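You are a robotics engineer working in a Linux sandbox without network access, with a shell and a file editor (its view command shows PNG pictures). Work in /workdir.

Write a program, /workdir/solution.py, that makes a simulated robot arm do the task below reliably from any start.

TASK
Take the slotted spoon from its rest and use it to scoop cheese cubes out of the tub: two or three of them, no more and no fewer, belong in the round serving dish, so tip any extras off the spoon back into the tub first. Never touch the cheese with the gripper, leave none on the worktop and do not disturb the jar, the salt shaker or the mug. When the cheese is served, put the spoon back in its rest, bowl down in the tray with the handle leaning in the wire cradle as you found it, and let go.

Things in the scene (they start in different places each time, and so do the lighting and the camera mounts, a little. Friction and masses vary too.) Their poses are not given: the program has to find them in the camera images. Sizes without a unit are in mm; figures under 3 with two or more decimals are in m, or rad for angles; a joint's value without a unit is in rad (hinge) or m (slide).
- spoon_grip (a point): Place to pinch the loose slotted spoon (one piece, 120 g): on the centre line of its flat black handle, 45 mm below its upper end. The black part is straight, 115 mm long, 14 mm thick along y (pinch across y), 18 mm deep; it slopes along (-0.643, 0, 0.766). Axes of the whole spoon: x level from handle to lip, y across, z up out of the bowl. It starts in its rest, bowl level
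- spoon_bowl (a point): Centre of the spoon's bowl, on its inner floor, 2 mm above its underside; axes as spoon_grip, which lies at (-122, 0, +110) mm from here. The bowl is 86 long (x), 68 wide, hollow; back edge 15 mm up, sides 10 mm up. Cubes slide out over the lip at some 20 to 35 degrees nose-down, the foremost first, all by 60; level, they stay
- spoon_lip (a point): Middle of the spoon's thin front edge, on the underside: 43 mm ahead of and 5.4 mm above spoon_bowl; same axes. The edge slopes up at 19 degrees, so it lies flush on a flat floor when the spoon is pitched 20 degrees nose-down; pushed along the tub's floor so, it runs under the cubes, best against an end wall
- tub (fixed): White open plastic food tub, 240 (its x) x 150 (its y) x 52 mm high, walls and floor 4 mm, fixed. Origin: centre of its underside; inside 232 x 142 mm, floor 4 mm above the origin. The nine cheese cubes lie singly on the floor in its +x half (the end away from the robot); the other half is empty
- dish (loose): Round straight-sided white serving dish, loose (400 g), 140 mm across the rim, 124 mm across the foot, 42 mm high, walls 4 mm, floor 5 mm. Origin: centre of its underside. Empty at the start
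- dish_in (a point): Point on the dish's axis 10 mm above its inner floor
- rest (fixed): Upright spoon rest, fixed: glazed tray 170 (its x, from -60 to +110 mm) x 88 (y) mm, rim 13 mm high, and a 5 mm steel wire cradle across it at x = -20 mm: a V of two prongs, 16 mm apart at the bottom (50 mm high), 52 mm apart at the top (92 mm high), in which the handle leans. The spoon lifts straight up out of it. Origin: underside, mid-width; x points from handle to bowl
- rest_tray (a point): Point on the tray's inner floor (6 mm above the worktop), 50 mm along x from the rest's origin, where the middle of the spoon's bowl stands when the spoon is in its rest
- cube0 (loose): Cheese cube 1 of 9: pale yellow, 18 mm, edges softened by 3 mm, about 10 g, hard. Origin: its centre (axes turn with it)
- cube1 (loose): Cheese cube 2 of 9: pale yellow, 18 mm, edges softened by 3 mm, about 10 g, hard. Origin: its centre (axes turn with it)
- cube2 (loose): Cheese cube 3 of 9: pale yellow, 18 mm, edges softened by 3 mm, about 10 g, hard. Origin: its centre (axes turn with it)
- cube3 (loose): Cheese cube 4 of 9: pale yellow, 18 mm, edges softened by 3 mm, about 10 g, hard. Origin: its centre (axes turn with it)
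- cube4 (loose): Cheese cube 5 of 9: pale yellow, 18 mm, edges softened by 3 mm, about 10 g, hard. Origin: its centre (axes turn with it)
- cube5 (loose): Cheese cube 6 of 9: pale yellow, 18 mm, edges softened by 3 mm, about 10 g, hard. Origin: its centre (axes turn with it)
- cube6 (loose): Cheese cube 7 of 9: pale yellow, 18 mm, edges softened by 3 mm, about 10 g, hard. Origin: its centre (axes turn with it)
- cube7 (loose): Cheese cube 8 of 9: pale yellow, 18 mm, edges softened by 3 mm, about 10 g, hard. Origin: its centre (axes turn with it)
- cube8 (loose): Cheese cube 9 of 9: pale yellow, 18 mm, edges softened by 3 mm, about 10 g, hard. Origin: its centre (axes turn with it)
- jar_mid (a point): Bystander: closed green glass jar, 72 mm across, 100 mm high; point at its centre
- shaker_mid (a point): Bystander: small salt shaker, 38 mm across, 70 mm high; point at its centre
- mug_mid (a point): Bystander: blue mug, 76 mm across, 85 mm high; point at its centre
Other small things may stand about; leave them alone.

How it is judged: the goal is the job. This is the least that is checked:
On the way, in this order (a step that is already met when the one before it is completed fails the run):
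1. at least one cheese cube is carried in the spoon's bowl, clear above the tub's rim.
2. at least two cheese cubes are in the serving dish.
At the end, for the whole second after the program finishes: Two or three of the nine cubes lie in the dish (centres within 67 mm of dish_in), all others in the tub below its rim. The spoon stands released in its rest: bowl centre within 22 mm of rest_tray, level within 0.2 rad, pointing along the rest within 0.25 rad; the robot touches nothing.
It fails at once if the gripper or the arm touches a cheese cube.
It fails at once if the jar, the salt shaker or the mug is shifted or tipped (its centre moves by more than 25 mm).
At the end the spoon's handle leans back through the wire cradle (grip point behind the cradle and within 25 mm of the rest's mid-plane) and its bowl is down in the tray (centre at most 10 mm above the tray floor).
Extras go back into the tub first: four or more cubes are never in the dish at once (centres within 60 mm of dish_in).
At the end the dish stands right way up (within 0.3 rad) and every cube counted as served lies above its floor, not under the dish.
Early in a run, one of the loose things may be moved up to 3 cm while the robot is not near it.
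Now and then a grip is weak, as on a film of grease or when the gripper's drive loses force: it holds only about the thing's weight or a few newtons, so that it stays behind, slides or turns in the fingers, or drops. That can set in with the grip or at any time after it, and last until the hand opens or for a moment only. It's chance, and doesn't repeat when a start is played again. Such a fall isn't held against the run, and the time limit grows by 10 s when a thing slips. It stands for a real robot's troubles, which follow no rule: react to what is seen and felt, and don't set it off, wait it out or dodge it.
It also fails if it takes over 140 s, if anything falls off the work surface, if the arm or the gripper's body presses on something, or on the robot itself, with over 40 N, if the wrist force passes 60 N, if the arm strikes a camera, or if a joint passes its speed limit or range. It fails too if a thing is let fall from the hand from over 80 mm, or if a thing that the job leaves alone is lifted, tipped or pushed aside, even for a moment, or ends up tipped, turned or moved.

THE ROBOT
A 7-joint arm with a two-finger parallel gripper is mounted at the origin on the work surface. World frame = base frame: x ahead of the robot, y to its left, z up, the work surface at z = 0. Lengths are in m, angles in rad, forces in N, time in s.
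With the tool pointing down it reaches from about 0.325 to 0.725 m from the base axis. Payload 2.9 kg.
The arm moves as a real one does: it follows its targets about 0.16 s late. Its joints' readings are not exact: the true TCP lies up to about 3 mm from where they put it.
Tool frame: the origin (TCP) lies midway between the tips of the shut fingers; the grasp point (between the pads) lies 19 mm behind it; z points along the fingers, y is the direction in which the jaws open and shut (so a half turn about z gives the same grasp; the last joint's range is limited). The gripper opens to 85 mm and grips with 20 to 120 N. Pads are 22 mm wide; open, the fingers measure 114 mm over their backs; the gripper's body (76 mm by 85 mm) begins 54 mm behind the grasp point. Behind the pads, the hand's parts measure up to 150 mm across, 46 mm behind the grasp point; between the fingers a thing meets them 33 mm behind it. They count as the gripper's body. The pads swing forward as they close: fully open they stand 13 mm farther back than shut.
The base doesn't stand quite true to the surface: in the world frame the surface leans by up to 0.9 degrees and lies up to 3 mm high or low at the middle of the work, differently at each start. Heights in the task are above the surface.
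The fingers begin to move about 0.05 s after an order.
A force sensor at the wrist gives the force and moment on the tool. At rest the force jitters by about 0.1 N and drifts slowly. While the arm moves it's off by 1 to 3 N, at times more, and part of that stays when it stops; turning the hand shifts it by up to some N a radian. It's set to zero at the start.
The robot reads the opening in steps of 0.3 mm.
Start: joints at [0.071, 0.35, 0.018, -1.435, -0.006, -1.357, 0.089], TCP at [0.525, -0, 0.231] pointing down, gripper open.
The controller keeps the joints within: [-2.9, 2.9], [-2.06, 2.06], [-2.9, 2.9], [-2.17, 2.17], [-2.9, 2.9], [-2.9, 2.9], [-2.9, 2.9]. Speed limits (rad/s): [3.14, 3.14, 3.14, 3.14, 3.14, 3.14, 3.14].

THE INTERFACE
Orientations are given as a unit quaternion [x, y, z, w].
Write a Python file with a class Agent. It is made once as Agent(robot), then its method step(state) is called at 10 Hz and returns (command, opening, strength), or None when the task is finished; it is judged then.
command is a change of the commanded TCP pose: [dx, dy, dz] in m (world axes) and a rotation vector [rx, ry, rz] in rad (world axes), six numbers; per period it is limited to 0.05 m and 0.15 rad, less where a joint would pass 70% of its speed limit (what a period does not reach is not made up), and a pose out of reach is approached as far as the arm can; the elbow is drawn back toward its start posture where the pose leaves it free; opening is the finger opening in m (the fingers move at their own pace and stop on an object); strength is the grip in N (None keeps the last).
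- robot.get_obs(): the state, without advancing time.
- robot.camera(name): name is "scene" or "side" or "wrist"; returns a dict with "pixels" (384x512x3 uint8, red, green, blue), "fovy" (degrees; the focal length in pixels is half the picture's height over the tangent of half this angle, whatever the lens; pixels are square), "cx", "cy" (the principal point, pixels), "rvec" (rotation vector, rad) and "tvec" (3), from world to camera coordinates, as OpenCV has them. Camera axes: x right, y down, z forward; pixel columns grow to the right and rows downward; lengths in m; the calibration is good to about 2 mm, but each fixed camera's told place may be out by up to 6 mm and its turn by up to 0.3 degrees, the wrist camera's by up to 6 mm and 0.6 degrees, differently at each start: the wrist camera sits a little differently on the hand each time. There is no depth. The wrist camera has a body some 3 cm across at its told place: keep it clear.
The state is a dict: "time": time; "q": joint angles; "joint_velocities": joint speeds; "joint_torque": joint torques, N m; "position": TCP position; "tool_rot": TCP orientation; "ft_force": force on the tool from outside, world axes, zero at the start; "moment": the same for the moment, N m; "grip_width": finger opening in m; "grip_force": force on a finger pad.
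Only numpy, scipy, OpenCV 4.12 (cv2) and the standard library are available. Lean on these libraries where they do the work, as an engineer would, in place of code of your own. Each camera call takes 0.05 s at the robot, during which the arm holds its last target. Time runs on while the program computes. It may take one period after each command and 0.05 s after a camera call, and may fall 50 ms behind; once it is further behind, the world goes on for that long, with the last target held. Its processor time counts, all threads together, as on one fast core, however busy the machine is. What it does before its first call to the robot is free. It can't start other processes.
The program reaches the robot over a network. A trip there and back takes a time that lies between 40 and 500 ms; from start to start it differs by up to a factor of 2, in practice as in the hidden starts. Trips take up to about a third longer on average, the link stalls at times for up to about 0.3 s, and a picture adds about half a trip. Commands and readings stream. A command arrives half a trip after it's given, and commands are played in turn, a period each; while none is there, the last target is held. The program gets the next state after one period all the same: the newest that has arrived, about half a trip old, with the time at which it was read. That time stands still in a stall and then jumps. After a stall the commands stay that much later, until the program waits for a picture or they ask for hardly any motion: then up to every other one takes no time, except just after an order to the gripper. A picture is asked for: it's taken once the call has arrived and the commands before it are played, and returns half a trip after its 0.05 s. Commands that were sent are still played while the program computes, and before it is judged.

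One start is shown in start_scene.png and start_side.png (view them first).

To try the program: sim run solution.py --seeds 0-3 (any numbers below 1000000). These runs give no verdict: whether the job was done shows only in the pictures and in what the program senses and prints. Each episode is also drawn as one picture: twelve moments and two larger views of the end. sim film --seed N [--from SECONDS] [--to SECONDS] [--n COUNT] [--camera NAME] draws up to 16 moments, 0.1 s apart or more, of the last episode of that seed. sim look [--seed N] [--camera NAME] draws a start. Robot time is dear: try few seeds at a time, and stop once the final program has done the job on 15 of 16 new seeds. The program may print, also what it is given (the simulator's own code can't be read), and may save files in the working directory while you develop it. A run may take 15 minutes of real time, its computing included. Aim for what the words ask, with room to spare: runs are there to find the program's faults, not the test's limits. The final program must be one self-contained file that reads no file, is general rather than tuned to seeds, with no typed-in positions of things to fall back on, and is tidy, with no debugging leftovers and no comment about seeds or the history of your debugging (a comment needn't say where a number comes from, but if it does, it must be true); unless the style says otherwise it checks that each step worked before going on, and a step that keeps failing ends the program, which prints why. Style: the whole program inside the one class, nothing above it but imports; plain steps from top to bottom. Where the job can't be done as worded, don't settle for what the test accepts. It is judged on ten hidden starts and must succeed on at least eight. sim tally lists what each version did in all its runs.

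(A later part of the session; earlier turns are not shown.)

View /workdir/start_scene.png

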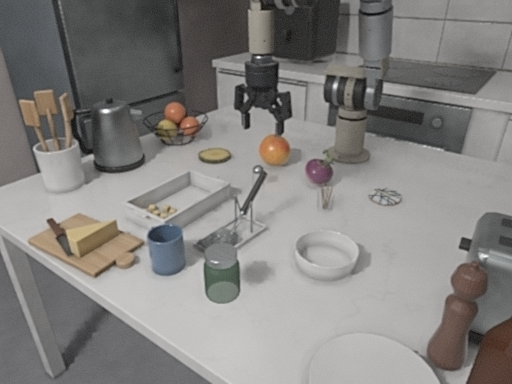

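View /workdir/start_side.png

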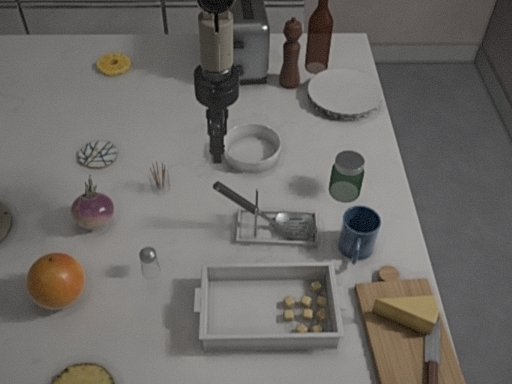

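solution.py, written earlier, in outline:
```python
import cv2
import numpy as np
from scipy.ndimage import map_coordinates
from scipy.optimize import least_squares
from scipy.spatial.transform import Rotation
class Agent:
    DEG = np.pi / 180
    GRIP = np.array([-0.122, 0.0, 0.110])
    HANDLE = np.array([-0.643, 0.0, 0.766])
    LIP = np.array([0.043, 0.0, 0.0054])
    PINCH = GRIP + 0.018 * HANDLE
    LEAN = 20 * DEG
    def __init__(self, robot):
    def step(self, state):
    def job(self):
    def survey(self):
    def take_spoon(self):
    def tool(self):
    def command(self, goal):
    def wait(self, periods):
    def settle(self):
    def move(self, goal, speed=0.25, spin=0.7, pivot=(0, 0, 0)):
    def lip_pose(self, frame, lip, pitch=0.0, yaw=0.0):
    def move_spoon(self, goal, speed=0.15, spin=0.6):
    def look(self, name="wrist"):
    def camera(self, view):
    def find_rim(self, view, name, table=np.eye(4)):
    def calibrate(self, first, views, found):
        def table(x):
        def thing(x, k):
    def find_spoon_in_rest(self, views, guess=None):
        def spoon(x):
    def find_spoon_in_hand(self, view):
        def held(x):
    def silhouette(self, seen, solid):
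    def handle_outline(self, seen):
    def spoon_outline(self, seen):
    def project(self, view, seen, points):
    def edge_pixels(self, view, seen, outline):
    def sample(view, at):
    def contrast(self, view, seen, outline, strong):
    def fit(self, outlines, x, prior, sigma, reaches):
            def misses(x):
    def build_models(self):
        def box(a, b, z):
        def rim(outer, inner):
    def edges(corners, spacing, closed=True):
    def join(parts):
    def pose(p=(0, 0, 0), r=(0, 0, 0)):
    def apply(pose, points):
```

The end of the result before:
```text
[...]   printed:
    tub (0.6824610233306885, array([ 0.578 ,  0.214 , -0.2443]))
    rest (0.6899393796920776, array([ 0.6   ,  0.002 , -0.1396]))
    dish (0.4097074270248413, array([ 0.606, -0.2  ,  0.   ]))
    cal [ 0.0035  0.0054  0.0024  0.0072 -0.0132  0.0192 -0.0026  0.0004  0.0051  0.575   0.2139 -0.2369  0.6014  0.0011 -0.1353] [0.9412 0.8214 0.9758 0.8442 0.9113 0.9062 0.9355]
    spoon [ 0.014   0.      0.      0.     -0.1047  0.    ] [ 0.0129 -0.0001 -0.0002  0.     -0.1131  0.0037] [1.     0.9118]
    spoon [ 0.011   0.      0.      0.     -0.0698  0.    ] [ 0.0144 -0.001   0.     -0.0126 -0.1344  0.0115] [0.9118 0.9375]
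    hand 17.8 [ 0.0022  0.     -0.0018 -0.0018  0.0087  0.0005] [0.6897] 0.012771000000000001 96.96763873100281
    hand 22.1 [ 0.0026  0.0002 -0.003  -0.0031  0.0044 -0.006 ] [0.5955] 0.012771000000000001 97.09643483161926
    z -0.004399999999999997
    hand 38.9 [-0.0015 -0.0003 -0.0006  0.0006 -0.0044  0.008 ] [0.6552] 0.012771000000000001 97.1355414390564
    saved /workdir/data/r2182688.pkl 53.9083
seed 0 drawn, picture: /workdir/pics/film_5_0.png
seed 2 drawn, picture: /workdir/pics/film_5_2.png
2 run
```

```bash
cd /workdir; cat > show.py <<'E'
import sys,pickle
from solution import *
np.set_printoptions(precision=3,suppress=True,linewidth=200)
def load(f):
    log,shots=pickle.load(open(f if '/' in f else f'data/r{f}.pkl','rb'))
    for s in shots:
        v=s['view'];v['grey']=cv2.GaussianBlur(cv2.cvtColor(v['rgb'],cv2.COLOR_RGB2GRAY).astype(np.float32),(0,0),.7)
    return log,shots
def agent(s):
    a=Agent(None);a.__dict__.update(s['at']);a.state=dict(time=s['t'],grip_width=0.0125,grip_force=97);return a
def sheet(ims,n,out):
    while len(ims)%n: ims.append(ims[0]*0)
    cv2.imwrite(out,np.vstack([np.hstack(ims[i:i+n]) for i in range(0,len(ims),n)]))
if __name__=='__main__':
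    log,shots=load(sys.argv[1]);ims=[]
    for s in shots[int(sys.argv[3]) if len(sys.argv)>3 else 3:]:
        v=s['view'];im=v['rgb'][:,:,::-1].copy();a=agent(s)
        im=cv2.convertScaleAbs(im,alpha=1.25)
        if v['name']=='wrist' and 'held' in s['at']:
            T=a.mount_error@a.mount@a.held
            for u in a.project(v,T,a.spoon_outline(T)[0]): cv2.circle(im,tuple(np.rint(u).astype(int)),0,(0,0,255),-1)
        im=im[:300,110:430].copy() if v['name']=='wrist' else im[60:360,110:430].copy()
        cv2.putText(im,'%.1f %s'%(s['t'],s['tag']),(3,295),0,.5,(0,255,0),1);ims.append(im)
    sheet(ims,6,sys.argv[2])
E
python3 show.py 2182577 a.png; python3 show.py 2182688 b.png; python3 - <<'E'
from show import *
for f in ('2182577','2182688'):
    log,shots=load(f);a=agent(shots[-1])
    for s in log:
        if s['tag'] in('touch','push','level'):
            a.state=s;lip=lambda T:a.apply(np.linalg.inv(a.tub)@T@s['held'],a.LIP)*1000
            print(s['tag'],'%.2f'%s['time'],lip(s['target']).round(1),lip(a.tool()).round(1),s['ft_force'].round(1),s['moment'].round(2))
E
```

View /workdir/a.png

View /workdir/b.png

```text
touch 20.65 [-0.  28.  11.6] [ 2.  26.5 13.1] [ 0.4  0.  -0.6] [-0.01  0.05 -0.01]
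touch 21.28 [-0.  28.  11.2] [ 2.2 26.6 13.3] [ 0.3  0.2 -0.5] [0.01 0.03 0.01]
touch 21.39 [ 0.  28.  10.8] [ 2.2 26.6 13.3] [ 0.3  0.1 -0.5] [0.   0.04 0.01]
touch 21.54 [-0.  28.  10.4] [ 2.2 26.6 13.3] [ 0.3  0.1 -0.5] [0.02 0.05 0.  ]
touch 21.63 [-0. 28. 10.] [ 2.4 26.6 13.2] [ 0.3  0.4 -0.7] [0.02 0.04 0.  ]
touch 21.73 [-0.  28.   9.6] [ 0.8 24.9 12.7] [ 0.1  0.1 -0.8] [-0.01  0.06  0.01]
touch 21.81 [-0.  28.   9.2] [ 0.6 24.7 13.5] [ 0.6  0.2 -0.6] [-0.    0.01  0.  ]
touch 21.94 [-0.  28.   8.8] [ 0.6 26.5 13.2] [ 0.3  0.3 -0.3] [0.   0.05 0.  ]
touch 22.04 [-0.  28.   8.4] [ 0.4 26.9 12.2] [ 0.1  0.2 -0.4] [-0.    0.05  0.  ]
touch 22.12 [-0. 28.  8.] [ 0.2 27.1 11.4] [ 0.1  0.  -0.5] [0.01 0.05 0.  ]
touch 22.15 [ 0.  28.   7.6] [ 0.1 27.2 11.3] [ 0.1  0.2 -0.7] [-0.    0.04 -0.02]
touch 22.15 [ 0.  28.   7.2] [ 0.1 27.2 11.3] [ 0.1  0.2 -0.7] [-0.    0.04 -0.02]
touch 22.43 [-0.  28.   6.8] [-0.1 27.8 10.2] [ 0.1  0.3 -0.6] [0.   0.07 0.01]
touch 22.50 [-0.  28.   6.4] [ 0.5 28.2 10.2] [ 0.1  0.2 -0.5] [0.01 0.04 0.  ]
touch 22.61 [-0. 28.  6.] [ 0.9 28.5 10.3] [-0.1  0.1 -0.5] [-0.01  0.06  0.01]
touch 22.73 [ 0.  28.   5.6] [ 1.4 29.  10.2] [ 0.1 -0.  -0.6] [ 0.01  0.05 -0.  ]
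touch 22.83 [ 0.  28.   5.2] [ 1.9 29.4 10.2] [ 0.6  0.4 -0.3] [0.   0.03 0.  ]
touch 22.92 [-0.  28.   4.8] [ 1.3 29.2  9.4] [ 0.1  0.2 -0.4] [-0.    0.06  0.  ]
touch 23.04 [-0.  28.   4.4] [ 0.5 29.   8.4] [ 0.1 -0.1 -0.4] [-0.01  0.05 -0.01]
touch 23.13 [-0. 28.  4.] [ 0.2 28.8  7.8] [ 0.2  0.1 -0.2] [ 0.02  0.05 -0.  ]
touch 23.23 [-0.  28.   3.6] [ 0.3 28.3  7.2] [-0.2  0.2 -0.5] [-0.01  0.03  0.  ]
touch 23.33 [-0.  28.   3.2] [ 0.3 28.   6.6] [ 0.1  0.2 -0.5] [-0.    0.04  0.01]
touch 23.44 [-0.  28.   2.8] [ 0.3 27.9  6.2] [-0.   0.3 -0.6] [0.01 0.06 0.01]
touch 23.52 [-0.  28.   2.4] [ 0.3 27.8  5.9] [-0.   0.4 -0.5] [-0.    0.05  0.  ]
touch 23.60 [-0. 28.  2.] [ 0.3 27.8  5.6] [ 0.2  0.1 -0.5] [-0.01  0.04  0.02]
touch 23.70 [-0.  28.   1.6] [ 0.3 27.8  5.2] [-0.1 -0.  -0.3] [0.   0.05 0.  ]
touch 23.80 [-0.  28.   1.2] [ 0.3 27.8  4.8] [ 0.2  0.  -0.5] [-0.    0.04  0.02]
touch 23.89 [-0.  28.   0.8] [ 0.3 27.8  4.5] [ 0.1 -0.  -0.7] [-0.    0.04  0.  ]
touch 24.03 [-0.  28.   0.4] [ 0.5 27.8  4.1] [-0.3  0.   0.6] [-0.03  0.02 -0.  ]
touch 24.06 [-0. 28. -0.] [ 0.5 27.8  4.1] [-0.3  0.1  0.7] [-0.04  0.01  0.  ]
touch 24.06 [-0.  28.  -0.4] [ 0.5 27.8  4.1] [-0.3  0.1  0.7] [-0.04  0.01  0.  ]
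touch 24.32 [-0.  28.  -0.4] [ 0.9 27.8  3.5] [-1.1  0.2  4.8] [-0.07 -0.08 -0.02]
touch 24.42 [-0.  28.  -0.4] [ 0.9 27.8  3.3] [-1.5  0.3  6.2] [-0.09 -0.13 -0.  ]
touch 24.50 [-0.  28.  -0.4] [ 1.1 27.8  3.2] [-1.8  0.2  6.7] [-0.09 -0.14 -0.02]
touch 24.62 [-0.  28.  -0.4] [ 1.3 27.8  3.1] [-1.8  0.5  7.8] [-0.07 -0.17 -0.01]
touch 24.73 [-0.  28.  -0.4] [ 1.5 27.8  2.9] [-2.6  0.7  8.6] [-0.09 -0.18 -0.02]
touch 24.83 [-0.  28.  -0.4] [ 1.7 27.8  2.8] [-2.6  0.8  9.6] [-0.09 -0.21 -0.02]
touch 24.94 [-0.  28.  -0.4] [ 1.9 27.8  2.6] [-2.8  0.8 10.3] [-0.1  -0.25 -0.02]
touch 25.04 [-0.  28.  -0.4] [ 2.  27.8  2.6] [-2.9  0.7 10.9] [-0.11 -0.26 -0.02]
push 25.13 [-0.  28.   0.6] [ 2.  27.8  2.5] [-3.   0.8 11.2] [-0.12 -0.24 -0.01]
push 25.21 [ 3.  28.   0.6] [ 2.  27.9  2.5] [-3.   0.9 11.5] [-0.13 -0.28  0.  ]
push 25.34 [ 6.  28.   0.6] [ 2.1 27.8  2.5] [-3.2  0.9 11.6] [-0.13 -0.26 -0.01]
push 25.44 [ 9.  28.   0.6] [ 2.  27.8  2.4] [-3.4  0.9 12. ] [-0.11 -0.23 -0.01]
push 25.54 [12.  28.   0.6] [ 2.  27.8  2.4] [-3.5  1.  12.4] [-0.1  -0.22 -0.01]
push 25.58 [15.  28.   0.6] [ 2.1 27.8  2.4] [-3.   0.9 11.9] [-0.1  -0.29  0.  ]
push 25.74 [18.  28.   0.6] [ 2.3 27.8  2. ] [-4.1  1.3 15. ] [-0.1  -0.31  0.  ]
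push 25.78 [21.  28.   0.6] [ 2.8 27.8  1.8] [-4.3  1.6 15.7] [-0.12 -0.38 -0.02]
push 25.78 [24.  28.   0.6] [ 2.8 27.8  1.8] [-4.3  1.6 15.7] [-0.12 -0.38 -0.02]
push 26.02 [27.  28.   0.6] [ 9.3 27.9  2. ] [-4.   1.1 15.2] [-0.1  -0.39  0.  ]
push 26.12 [30.  28.   0.6] [12.5 27.9  2. ] [-3.4  0.9 15. ] [-0.11 -0.38 -0.  ]
push 26.21 [33.  28.   0.6] [14.6 27.9  2. ] [-4.   0.8 14.5] [-0.13 -0.36  0.  ]
push 26.33 [36.  28.   0.6] [17.7 28.   2. ] [-3.8  0.9 14.6] [-0.11 -0.36 -0.01]
push 26.42 [39.  28.   0.6] [20.1 28.1  2. ] [-3.8  0.7 14.6] [-0.11 -0.34  0.  ]
push 26.54 [42.  28.   0.6] [23.8 28.1  2. ] [-3.8  1.2 14.5] [-0.11 -0.36 -0.  ]
push 26.62 [45.  28.   0.6] [26.  28.2  2. ] [-4.2  1.1 14.5] [-0.14 -0.34  0.01]
push 26.71 [48.  28.   0.6] [28.7 28.2  2. ] [-4.   1.1 14.3] [-0.12 -0.35 -0.01]
push 26.82 [51.  28.   0.6] [32.  28.3  2. ] [-4.1  0.9 14.5] [-0.11 -0.38  0.  ]
push 26.89 [54.  28.   0.6] [34.2 28.3  2. ] [-4.   1.3 14.3] [-0.11 -0.34  0.  ]
push 26.92 [57.  28.   0.6] [35.  28.3  2. ] [-3.9  1.2 14.3] [-0.09 -0.34 -0.  ]
push 27.14 [60.  28.   0.6] [41.7 28.3  2.1] [-3.6  1.  14.2] [-0.08 -0.34  0.01]
push 27.23 [63.  28.   0.6] [44.5 28.3  2. ] [-3.7  1.4 14.1] [-0.08 -0.34  0.01]
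push 27.97 [66.  28.   0.6] [60.6 28.3  2.1] [-4.1  1.1 14.2] [-0.07 -0.33  0.  ]
push 28.07 [69.  28.   0.6] [60.8 28.3  2.1] [-4.   1.1 14.3] [-0.09 -0.33 -0.  ]
push 28.18 [72.  28.   0.6] [60.8 28.2  2. ] [-4.1  1.1 14.3] [-0.08 -0.32  0.01]
push 28.19 [75.  28.   0.6] [60.8 28.3  2.1] [-4.2  1.1 14.4] [-0.08 -0.31  0.02]
push 28.38 [78.  28.   0.6] [62.8 28.3  2.1] [-3.7  1.2 14.5] [-0.09 -0.29  0.01]
push 28.42 [81.  28.   0.6] [63.8 28.4  2.1] [-4.2  1.2 14.6] [-0.07 -0.32 -0.01]
push 28.42 [84.  28.   0.6] [63.8 28.4  2.1] [-4.2  1.2 14.6] [-0.07 -0.32 -0.01]
push 29.32 [87.  28.   0.6] [81.6 28.3  2.1] [-3.6  0.9 14.1] [-0.09 -0.35  0.02]
push 29.43 [90.  28.   0.6] [81.7 28.2  2.1] [-3.7  1.1 13.9] [-0.09 -0.31  0.01]
push 29.52 [93.  28.   0.6] [81.8 28.3  2.1] [-3.7  1.1 13.8] [-0.09 -0.31 -0.01]
push 29.62 [96.  28.   0.6] [81.8 28.3  2.1] [-4.7  1.3 14.4] [-0.08 -0.2  -0.  ]
push 29.68 [99.  28.   0.6] [82.8 28.3  2.1] [-3.8  1.1 13.4] [-0.11 -0.31  0.  ]
push 30.33 [102.   28.    0.6] [96.5 28.3  2.1] [-3.8  1.2 14.2] [-0.06 -0.28  0.02]
push 30.43 [105.   28.    0.6] [96.6 28.3  2.1] [-3.7  1.3 14. ] [-0.05 -0.27 -0.  ]
push 30.52 [108.   28.    0.6] [96.6 28.3  2.1] [-3.7  1.2 14.2] [-0.05 -0.25  0.  ]
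push 30.63 [111.   28.    0.6] [96.7 28.3  2.1] [-4.6  1.1 14.3] [-0.07 -0.18 -0.01]
push 30.69 [111.   28.    0.6] [97.4 28.4  2.1] [-5.1  1.5 15.2] [-0.03 -0.07 -0.  ]
push 30.79 [111.   28.    0.6] [99.9 28.4  2.1] [-4.2  1.6 14.5] [-0.05 -0.23  0.03]
push 30.93 [111.   28.    0.6] [103.8  28.5   2.1] [-4.1  1.1 14.3] [-0.04 -0.24  0.01]
push 31.02 [111.   28.    0.6] [106.6  28.5   2.2] [-3.8  1.2 13.7] [-0.05 -0.26  0.02]
push 31.13 [111.   28.    0.6] [109.6  28.4   2.1] [-3.5  1.1 14. ] [-0.04 -0.3   0.01]
push 31.22 [111.   28.    0.6] [110.8  28.4   2.1] [-3.4  1.2 13.9] [-0.05 -0.3   0.04]
level 31.33 [111.   28.    0.9] [111.4  28.4   2.1] [-3.5  1.3 13.9] [-0.06 -0.29 -0.  ]
level 32.54 [111.   28.    1.8] [111.9  28.5   2.1] [-3.9  1.2 14.3] [-0.11 -0.23 -0.01]
level 32.58 [111.   28.    3.1] [111.9  28.5   2.1] [-3.8  1.2 14.2] [-0.1  -0.23 -0.02]
level 32.73 [111.   28.    4.8] [111.8  28.4   2.1] [-3.9  1.1 14.2] [-0.1  -0.24  0.  ]
level 32.83 [111.   28.    6.8] [111.9  28.5   2.1] [-3.9  1.1 14.3] [-0.09 -0.24 -0.01]
level 32.91 [111.  28.   9.] [112.   28.5   2.1] [-4.1  1.2 14.5] [-0.09 -0.19  0.  ]
level 33.03 [111.   28.   11.3] [113.5  28.4   1.7] [-3.8  1.3 16.2] [-0.17 -0.51  0.  ]
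level 33.12 [111.   28.   13.6] [113.8  28.3   1.9] [-3.   1.3 14.6] [-0.18 -0.48 -0.01]
level 33.17 [111.   28.   15.8] [114.2  28.3   2.2] [-2.4  1.  13. ] [-0.19 -0.45 -0.02]
level 33.26 [111.   28.   17.8] [114.6  28.2   2.7] [0.6 0.4 7.8] [-0.24 -0.78  0.  ]
level 33.43 [111.   28.   19.5] [114.   28.    4.1] [ 1.1 -0.2  3.5] [-0.12 -0.65  0.03]
level 33.53 [111.   28.   20.8] [112.7  27.5   5.1] [ 0.4 -0.3  1.7] [-0.07 -0.24 -0.02]
level 33.62 [111.   28.   21.7] [111.5  27.4   6.1] [1.3 0.6 0.2] [ 0.01 -0.05  0.  ]
level 33.69 [111.  28.  22.] [109.8  27.    7. ] [0.6 0.1 0.2] [-0.    0.13  0.01]
level 33.81 [110.2  28.   26.3] [108.6  27.    8.5] [ 0.9 -0.1 -0.4] [0.08 0.36 0.01]
level 34.39 [108.1  28.   37. ] [110.6  27.3  20.3] [ 0.2 -0.2 -0.9] [0.1  0.42 0.  ]
level 34.60 [105.5  28.   51. ] [111.1  27.7  22.1] [ 0.2 -0.1 -0.6] [0.11 0.43 0.  ]
level 34.70 [102.9  28.   65. ] [111.2  27.8  22.4] [ 0.3  0.1 -0.5] [ 0.11  0.43 -0.  ]
level 34.79 [100.8  28.   75.7] [111.1  27.7  22.7] [ 0.4  0.2 -0.8] [ 0.11  0.43 -0.  ]
level 34.89 [100.  28.  80.] [111.3  28.1  25.5] [ 0.3  0.6 -1.2] [0.12 0.45 0.01]
level 34.99 [100.  28.  80.] [110.6  28.3  32.5] [ 0.3 -0.1 -1.8] [0.12 0.44 0.02]
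level 35.07 [100.  28.  80.] [108.9  27.9  40.2] [ 0.4 -0.3 -1.7] [0.1  0.47 0.  ]
level 35.19 [100.  28.  80.] [105.7  28.3  56.1] [ 0.2 -0.2 -0.3] [0.1  0.47 0.01]
level 35.30 [100.  28.  80.] [103.1  28.9  68.9] [-0.9  0.   0.6] [ 0.12  0.46 -0.  ]
level 35.40 [100.  28.  80.] [101.6  28.6  76.4] [ 0.  -0.  -0.6] [0.11 0.48 0.  ]
level 35.50 [100.  28.  80.] [100.7  28.3  79.3] [ 0.  -0.2 -0.5] [0.11 0.49 0.01]
touch 22.12 [ 0.  28.  11.6] [ 0.8 26.7  8.3] [ 0.2 -0.7 -1.2] [0.01 0.1  0.  ]
touch 22.89 [ 0.  28.  11.2] [ 0.4 26.7  7.5] [-0.1 -0.7 -1.2] [0.03 0.08 0.  ]
touch 23.02 [ 0.  28.  10.8] [ 0.6 26.6  7.6] [ 0.  -0.5 -1.1] [0.02 0.09 0.01]
touch 23.12 [ 0.  28.  10.4] [ 0.6 26.6  7.6] [-0.1 -0.6 -1.1] [ 0.02  0.08 -0.01]
touch 23.22 [ 0. 28. 10.] [ 0.6 26.5  7.6] [ 0.1 -0.4 -1. ] [0.   0.08 0.  ]
touch 23.31 [ 0.  28.   9.6] [ 0.4 26.2  7. ] [ 0.  -0.4 -1. ] [ 0.01  0.08 -0.01]
touch 23.40 [ 0.  28.   9.2] [-0.1 26.   7.4] [-0.2 -0.1 -1.2] [-0.   0.1 -0. ]
touch 23.52 [ 0.  28.   8.8] [ 0.1 26.7  8.9] [-0.3 -0.5 -1. ] [-0.01  0.09 -0.  ]
touch 23.59 [ 0.  28.   8.4] [ 0.1 27.   9.5] [ 0.1 -0.4 -0.9] [ 0.01  0.09 -0.  ]
touch 23.67 [ 0. 28.  8.] [ 0.4 27.1  9.9] [-0.1 -0.3 -1.1] [0.01 0.08 0.01]
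touch 23.77 [ 0.  28.   7.6] [ 0.3 27.5 10. ] [-0.2 -0.3 -1. ] [ 0.03  0.09 -0.01]
touch 23.90 [ 0.  28.   7.2] [ 0.1 27.8  9.7] [-0.3 -0.4 -0.9] [0.01 0.09 0.01]
touch 23.98 [ 0.  28.   6.8] [ 0.  28.   9.5] [-0.3 -0.4 -1. ] [0.01 0.09 0.  ]
touch 24.10 [ 0.  28.   6.4] [-0.1 28.3  9.2] [-0.  -0.4 -1. ] [ 0.01  0.09 -0.  ]
touch 24.21 [ 0. 28.  6.] [ 0.1 28.4  9.1] [ 0.1 -0.3 -0.9] [0.01 0.11 0.  ]
touch 24.30 [ 0.  28.   5.6] [-0.  28.5  8.8] [-0.  -0.3 -1. ] [-0.    0.11  0.  ]
touch 24.38 [ 0.  28.   5.2] [-0.1 28.7  8.6] [-0.  -0.4 -1. ] [-0.01  0.11 -0.  ]
touch 24.48 [ 0.  28.   4.8] [-0.  28.6  8.4] [-0.  -0.4 -0.9] [ 0.01  0.08 -0.01]
touch 24.62 [ 0.  28.   4.4] [ 0.2 28.4  8.1] [ 0.1 -0.4 -1.1] [-0.    0.12  0.  ]
touch 24.70 [ 0. 28.  4.] [ 0.2 28.4  7.9] [ 0.1 -0.5 -1.2] [-0.    0.1   0.02]
touch 24.80 [ 0.  28.   3.6] [ 0.3 28.4  7.6] [ 0.  -0.4 -1.1] [-0.01  0.11 -0.  ]
touch 24.85 [ 0.  28.   3.2] [ 0.3 28.4  7.5] [-0.1 -0.5 -1.1] [-0.    0.1  -0.01]
touch 24.93 [ 0.  28.   2.8] [ 0.6 28.3  7.4] [ 0.  -0.4 -1. ] [0.01 0.1  0.  ]
touch 25.06 [ 0.  28.   2.4] [ 0.7 28.3  7.2] [-0.  -0.5 -1.1] [0.01 0.09 0.01]
touch 25.14 [ 0. 28.  2.] [ 0.7 28.3  6.8] [ 0.2 -0.2 -1. ] [ 0.    0.09 -0.01]
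touch 25.32 [ 0.  28.   1.6] [ 0.3 28.1  5.1] [-0.1 -0.4 -1.7] [0.02 0.09 0.01]
touch 25.39 [ 0.  28.   1.2] [ 0.2 28.   4.6] [-0.1 -0.3 -1.4] [ 0.02  0.1  -0.01]
touch 25.52 [ 0.  28.   0.8] [ 0.1 28.   3.9] [-0.2 -0.3 -1.1] [ 0.01  0.09 -0.01]
touch 25.59 [ 0.  28.   0.4] [ 0.1 28.   3.6] [-0.2 -0.4 -1.2] [0.01 0.1  0.  ]
touch 25.68 [ 0. 28.  0.] [ 0.1 28.   3.2] [-0.1 -0.4 -1.2] [-0.   0.1 -0. ]
touch 25.76 [ 0.  28.  -0.4] [ 0.1 27.9  2.8] [ 0.1 -0.5 -1.2] [ 0.02  0.09 -0.01]
touch 25.85 [ 0.  28.  -0.8] [ 0.1 28.   2.4] [-0.1 -0.4 -1.2] [ 0.01  0.1  -0.01]
touch 26.02 [ 0.  28.  -1.2] [ 0.2 27.8  1.8] [ 0.1 -0.5 -1. ] [-0.01  0.09  0.01]
touch 26.10 [ 0.  28.  -1.6] [ 0.3 27.9  1.6] [ 0.1 -0.5 -1.1] [0.01 0.09 0.01]
touch 26.22 [ 0. 28. -2.] [ 0.2 27.9  1. ] [ 0.  -0.4 -1.2] [0.   0.11 0.01]
touch 26.32 [ 0.  28.  -2.4] [ 0.1 28.   0.6] [-0.1 -0.4 -1.4] [0.02 0.11 0.  ]
touch 26.37 [ 0.  28.  -2.8] [ 0.2 27.9  0.4] [-0.1 -0.5 -1.5] [ 0.02  0.08 -0.01]
touch 26.37 [ 0.  28.  -3.2] [ 0.2 27.9  0.4] [-0.1 -0.5 -1.5] [ 0.02  0.08 -0.01]
touch 26.57 [ 0.  28.  -3.6] [ 0.2 27.8 -0.4] [-0.1 -0.8 -1.4] [0.01 0.09 0.  ]
touch 26.63 [ 0. 28. -4.] [ 0.2 27.8 -0.6] [-0.1 -0.7 -1.3] [ 0.02  0.09 -0.  ]
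touch 26.73 [ 0.  28.  -4.4] [ 0.2 27.8 -1. ] [-0.2 -0.8 -1.3] [ 0.02  0.08 -0.  ]
touch 26.87 [ 0.  28.  -4.4] [ 0.2 27.9 -1.4] [-0.2 -0.8 -1.3] [0.01 0.09 0.01]
touch 26.97 [ 0.  28.  -4.4] [ 0.2 27.9 -1.8] [-0.3 -0.8 -1.3] [ 0.01  0.11 -0.01]
touch 27.12 [ 0.  28.  -4.4] [ 0.3 28.  -2.1] [-0.7 -0.6  0.2] [-0.02  0.02 -0.  ]
touch 27.22 [ 0.  28.  -4.4] [ 0.4 28.  -2.3] [-0.7 -0.5  1.1] [-0.03 -0.04 -0.  ]
touch 27.32 [ 0.  28.  -4.4] [ 0.5 28.  -2.5] [-1.  -0.4  2.6] [-0.06 -0.1  -0.01]
touch 27.37 [ 0.  28.  -4.4] [ 0.6 28.  -2.6] [-1.5 -0.2  3.3] [-0.06 -0.12 -0.  ]
touch 27.51 [ 0.  28.  -4.4] [ 0.6 28.  -3. ] [-1.8 -0.3  5.2] [-0.09 -0.23  0.01]
touch 27.57 [ 0.  28.  -4.4] [ 0.6 28.  -3.1] [-2.  -0.3  5.7] [-0.07 -0.24 -0.  ]
push 27.67 [ 0.  28.  -3.4] [ 0.9 28.  -3. ] [-1.6 -0.3  5.7] [-0.09 -0.26 -0.03]
push 27.78 [ 3.  28.  -3.4] [ 0.9 28.  -3.1] [-1.8 -0.3  5.8] [-0.09 -0.25  0.  ]
push 27.90 [ 6.  28.  -3.4] [ 0.9 27.9 -3.1] [-1.8 -0.3  5.8] [-0.12 -0.27  0.01]
push 28.02 [ 9.  28.  -3.4] [ 0.9 28.  -3.1] [-1.7 -0.3  5.8] [-0.11 -0.27 -0.01]
push 28.07 [12.  28.  -3.4] [ 0.9 28.  -3.1] [-1.8 -0.3  5.9] [-0.12 -0.28 -0.02]
push 28.20 [15.  28.  -3.4] [ 0.9 28.  -3. ] [-2.1 -0.2  6.1] [-0.08 -0.23  0.01]
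push 28.32 [18.  28.  -3.4] [ 1.1 27.9 -3.1] [-2.  -0.   6.2] [-0.04 -0.25  0.01]
push 28.36 [21.  28.  -3.4] [ 1.4 27.9 -3.3] [-2.3 -0.   7.7] [-0.07 -0.31  0.02]
push 28.50 [24.  28.  -3.4] [ 5.3 27.9 -3.6] [-2.2  0.2  8.9] [-0.12 -0.42  0.  ]
push 28.62 [27.  28.  -3.4] [ 8.5 27.9 -3.6] [-2.1  0.1  8.7] [-0.12 -0.42 -0.  ]
push 28.69 [30.  28.  -3.4] [10.7 27.8 -3.6] [-1.9  0.1  8.9] [-0.14 -0.42  0.  ]
push 28.81 [33.  28.  -3.4] [14.2 27.8 -3.6] [-1.9  0.1  9.2] [-0.13 -0.42 -0.  ]
push 28.89 [36.  28.  -3.4] [16.7 27.8 -3.5] [-2.3  0.5  8.7] [-0.15 -0.42  0.  ]
push 28.99 [39.  28.  -3.4] [19.7 27.7 -3.6] [-2.1  0.4  9.1] [-0.12 -0.43  0.01]
push 29.11 [42.  28.  -3.4] [22.7 27.8 -3.5] [-2.3 -0.1  8.8] [-0.14 -0.43 -0.01]
push 29.21 [45.  28.  -3.4] [25.6 27.8 -3.5] [-2.7 -0.4  9.2] [-0.14 -0.42 -0.01]
push 29.27 [48.  28.  -3.4] [27.6 27.8 -3.5] [-2.6 -0.1  8.6] [-0.15 -0.42 -0.  ]
push 29.43 [51.  28.  -3.4] [32.  27.8 -3.5] [-2.3  0.1  8.9] [-0.12 -0.42 -0.01]
push 29.49 [54.  28.  -3.4] [34.  27.8 -3.5] [-2.2  0.1  9. ] [-0.13 -0.42 -0.02]
push 29.61 [57.  28.  -3.4] [37.6 27.8 -3.5] [-2.5  0.2  9. ] [-0.14 -0.42 -0.01]
push 29.73 [60.  28.  -3.4] [41.1 27.8 -3.5] [-2.6  0.5  9.2] [-0.15 -0.42 -0.02]
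push 29.82 [63.  28.  -3.4] [44.1 27.7 -3.5] [-2.6  0.2  8.5] [-0.13 -0.42 -0.02]
push 30.57 [66.  28.  -3.4] [61.1 27.7 -3.4] [-2.6  0.1  8.8] [-0.12 -0.39 -0.  ]
push 30.63 [69.  28.  -3.4] [61.1 27.7 -3.4] [-2.8  0.2  8.9] [-0.14 -0.41 -0.01]
push 30.63 [72.  28.  -3.4] [61.1 27.7 -3.4] [-2.8  0.2  8.9] [-0.14 -0.41 -0.01]
push 30.63 [75.  28.  -3.4] [61.1 27.7 -3.4] [-2.8  0.2  8.9] [-0.14 -0.41 -0.01]
push 30.97 [78.  28.  -3.4] [62.  27.8 -3.5] [-2.9 -0.2  9.3] [-0.18 -0.4  -0.03]
push 31.04 [81.  28.  -3.4] [63.1 27.9 -3.5] [-2.8  0.1  9.2] [-0.13 -0.39 -0.02]
push 31.12 [84.  28.  -3.4] [63.7 27.9 -3.4] [-3.  -0.1  8.9] [-0.14 -0.36 -0.02]
push 31.93 [87.  28.  -3.4] [81.9 27.8 -3.4] [-2.7  0.4  9. ] [-0.14 -0.36 -0.  ]
push 32.00 [90.  28.  -3.4] [82.  27.8 -3.4] [-2.9  0.3  9.1] [-0.14 -0.37 -0.01]
push 32.13 [93.  28.  -3.4] [82.1 27.8 -3.4] [-2.8  0.3  9. ] [-0.14 -0.36 -0.03]
push 32.25 [96.  28.  -3.4] [82.1 27.8 -3.4] [-3.   0.3  9. ] [-0.14 -0.37 -0.02]
push 32.35 [99.  28.  -3.4] [82.7 27.9 -3.4] [-2.8  0.5  9.4] [-0.18 -0.36 -0.02]
push 33.06 [102.   28.   -3.4] [97.2 27.8 -3.4] [-2.6  0.2  9.1] [-0.14 -0.41 -0.02]
push 33.17 [105.   28.   -3.4] [97.2 27.8 -3.4] [-2.7  0.3  9. ] [-0.13 -0.4  -0.01]
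push 33.27 [108.   28.   -3.4] [97.2 27.8 -3.4] [-2.7  0.2  9. ] [-0.14 -0.39 -0.02]
push 33.38 [111.   28.   -3.4] [97.2 27.8 -3.4] [-2.8  0.2  9. ] [-0.17 -0.38 -0.02]
push 33.49 [111.   28.   -3.4] [98.2 27.9 -3.4] [-3.1  0.4  9.4] [-0.14 -0.38 -0.01]
push 33.54 [111.   28.   -3.4] [99.5 27.9 -3.3] [-3.3  0.5  9.4] [-0.11 -0.34 -0.01]
push 33.65 [111.   28.   -3.4] [102.   28.   -3.4] [-3.1  0.3  9.5] [-0.12 -0.33 -0.01]
push 33.77 [111.   28.   -3.4] [105.3  28.   -3.3] [-2.9  0.2  9.4] [-0.11 -0.35  0.  ]
push 33.88 [111.   28.   -3.4] [108.5  28.   -3.3] [-3.1  0.2  9.1] [-0.11 -0.36 -0.01]
push 33.98 [111.   28.   -3.4] [110.8  27.9  -3.4] [-2.5 -0.   9.1] [-0.11 -0.33 -0.02]
push 34.08 [111.   28.   -3.4] [111.6  27.9  -3.4] [-2.6  0.4  9.4] [-0.11 -0.34 -0.01]
level 34.17 [111.  28.  -3.] [111.9  27.8  -3.4] [-2.7  0.2  9.1] [-0.13 -0.35 -0.01]
level 35.42 [111.  28.  -2.] [112.1  27.9  -3.4] [-2.9  0.1  9.2] [-0.18 -0.34 -0.02]
level 35.55 [111.   28.   -0.4] [112.2  27.9  -3.4] [-2.9  0.   9.2] [-0.17 -0.33 -0.03]
level 35.67 [111.   28.    1.6] [112.1  27.9  -3.4] [-2.7  0.   9.3] [-0.16 -0.31 -0.03]
level 35.77 [111.  28.   4.] [112.1  27.9  -3.4] [-2.7  0.1  9.2] [-0.18 -0.33 -0.04]
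level 35.88 [111.   28.    6.6] [112.4  27.9  -3.3] [-2.8  0.2  8.9] [-0.09 -0.28  0.01]
level 35.98 [111.   28.    9.3] [113.5  28.   -3.9] [-3.6  0.4 13.5] [-0.29 -0.45 -0.07]
level 35.99 [111.  28.  12.] [113.4  27.9  -4.1] [-3.6  0.3 13.3] [-0.35 -0.54 -0.08]
level 36.09 [111.   28.   14.6] [114.1  27.9  -3.6] [-3.1  0.2 10.2] [-0.27 -0.49 -0.08]
level 36.23 [111.  28.  17.] [114.8  27.7  -3. ] [ 1.3 -0.2  3.7] [-0.19 -0.86  0.01]
level 36.33 [111.  28.  19.] [114.4  26.9  -2.3] [0.8 0.2 2.7] [ 0.09 -0.59  0.11]
level 36.44 [111.   28.   20.6] [113.8  24.6  -1.3] [ 0.2 -0.8 -0.5] [ 0.04 -0.07  0.02]
level 36.53 [111.   28.   21.6] [111.6  22.6  -0.5] [-0.2 -0.5 -0.8] [ 0.    0.26 -0.02]
level 36.67 [111.  28.  22.] [110.6  23.2   2.6] [ 0.1 -0.4 -0.8] [ 0.06  0.33 -0.01]
level 36.77 [110.2  28.   26.3] [109.3  25.4   5.5] [ 0.2 -0.2 -1.6] [ 0.07  0.39 -0.02]
level 37.48 [108.1  28.   37. ] [111.   27.8  21.5] [ 0.   0.  -1.4] [0.1  0.48 0.01]
level 37.59 [105.5  28.   51. ] [111.1  27.9  21.9] [-0.  -0.2 -1.3] [ 0.09  0.49 -0.  ]
level 37.59 [102.9  28.   65. ] [111.1  27.9  21.9] [-0.  -0.2 -1.3] [ 0.09  0.49 -0.  ]
level 37.79 [100.8  28.   75.7] [111.1  27.9  22.2] [ 0.1 -0.2 -1.3] [0.1  0.47 0.01]
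level 37.89 [100.  28.  80.] [111.1  28.   23. ] [-0.1 -0.5 -1.4] [0.1  0.49 0.  ]
level 37.99 [100.  28.  80.] [111.1  29.2  25.6] [-0.3 -0.2 -1.1] [0.12 0.46 0.02]
level 38.08 [100.  28.  80.] [110.7  29.1  27.8] [ 0.4 -0.3 -2. ] [0.13 0.53 0.02]
level 38.19 [100.  28.  80.] [109.8  26.4  36.8] [ 0.1  0.1 -2.4] [0.1  0.5  0.03]
level 38.30 [100.  28.  80.] [108.9  24.   50.1] [-1.1 -0.7 -2.1] [ 0.11  0.49 -0.  ]
level 38.39 [100.  28.  80.] [106.   24.3  61.8] [ 0.2 -0.3 -1.3] [ 0.11  0.51 -0.  ]
level 38.51 [100.  28.  80.] [100.8  29.6  73.2] [-0.1 -0.3 -1.7] [ 0.08  0.49 -0.01]
level 38.58 [100.  28.  80.] [98.  34.3 77. ] [-0.6  1.6 -1. ] [0.24 0.58 0.07]
level 38.64 [100.  28.  80.] [98.5 32.4 78.7] [-0.  -0.3 -1.6] [ 0.08  0.53 -0.  ]
level 38.77 [100.  28.  80.] [99.1 30.4 80. ] [ 0.1  0.1 -1.2] [0.12 0.51 0.  ]
```

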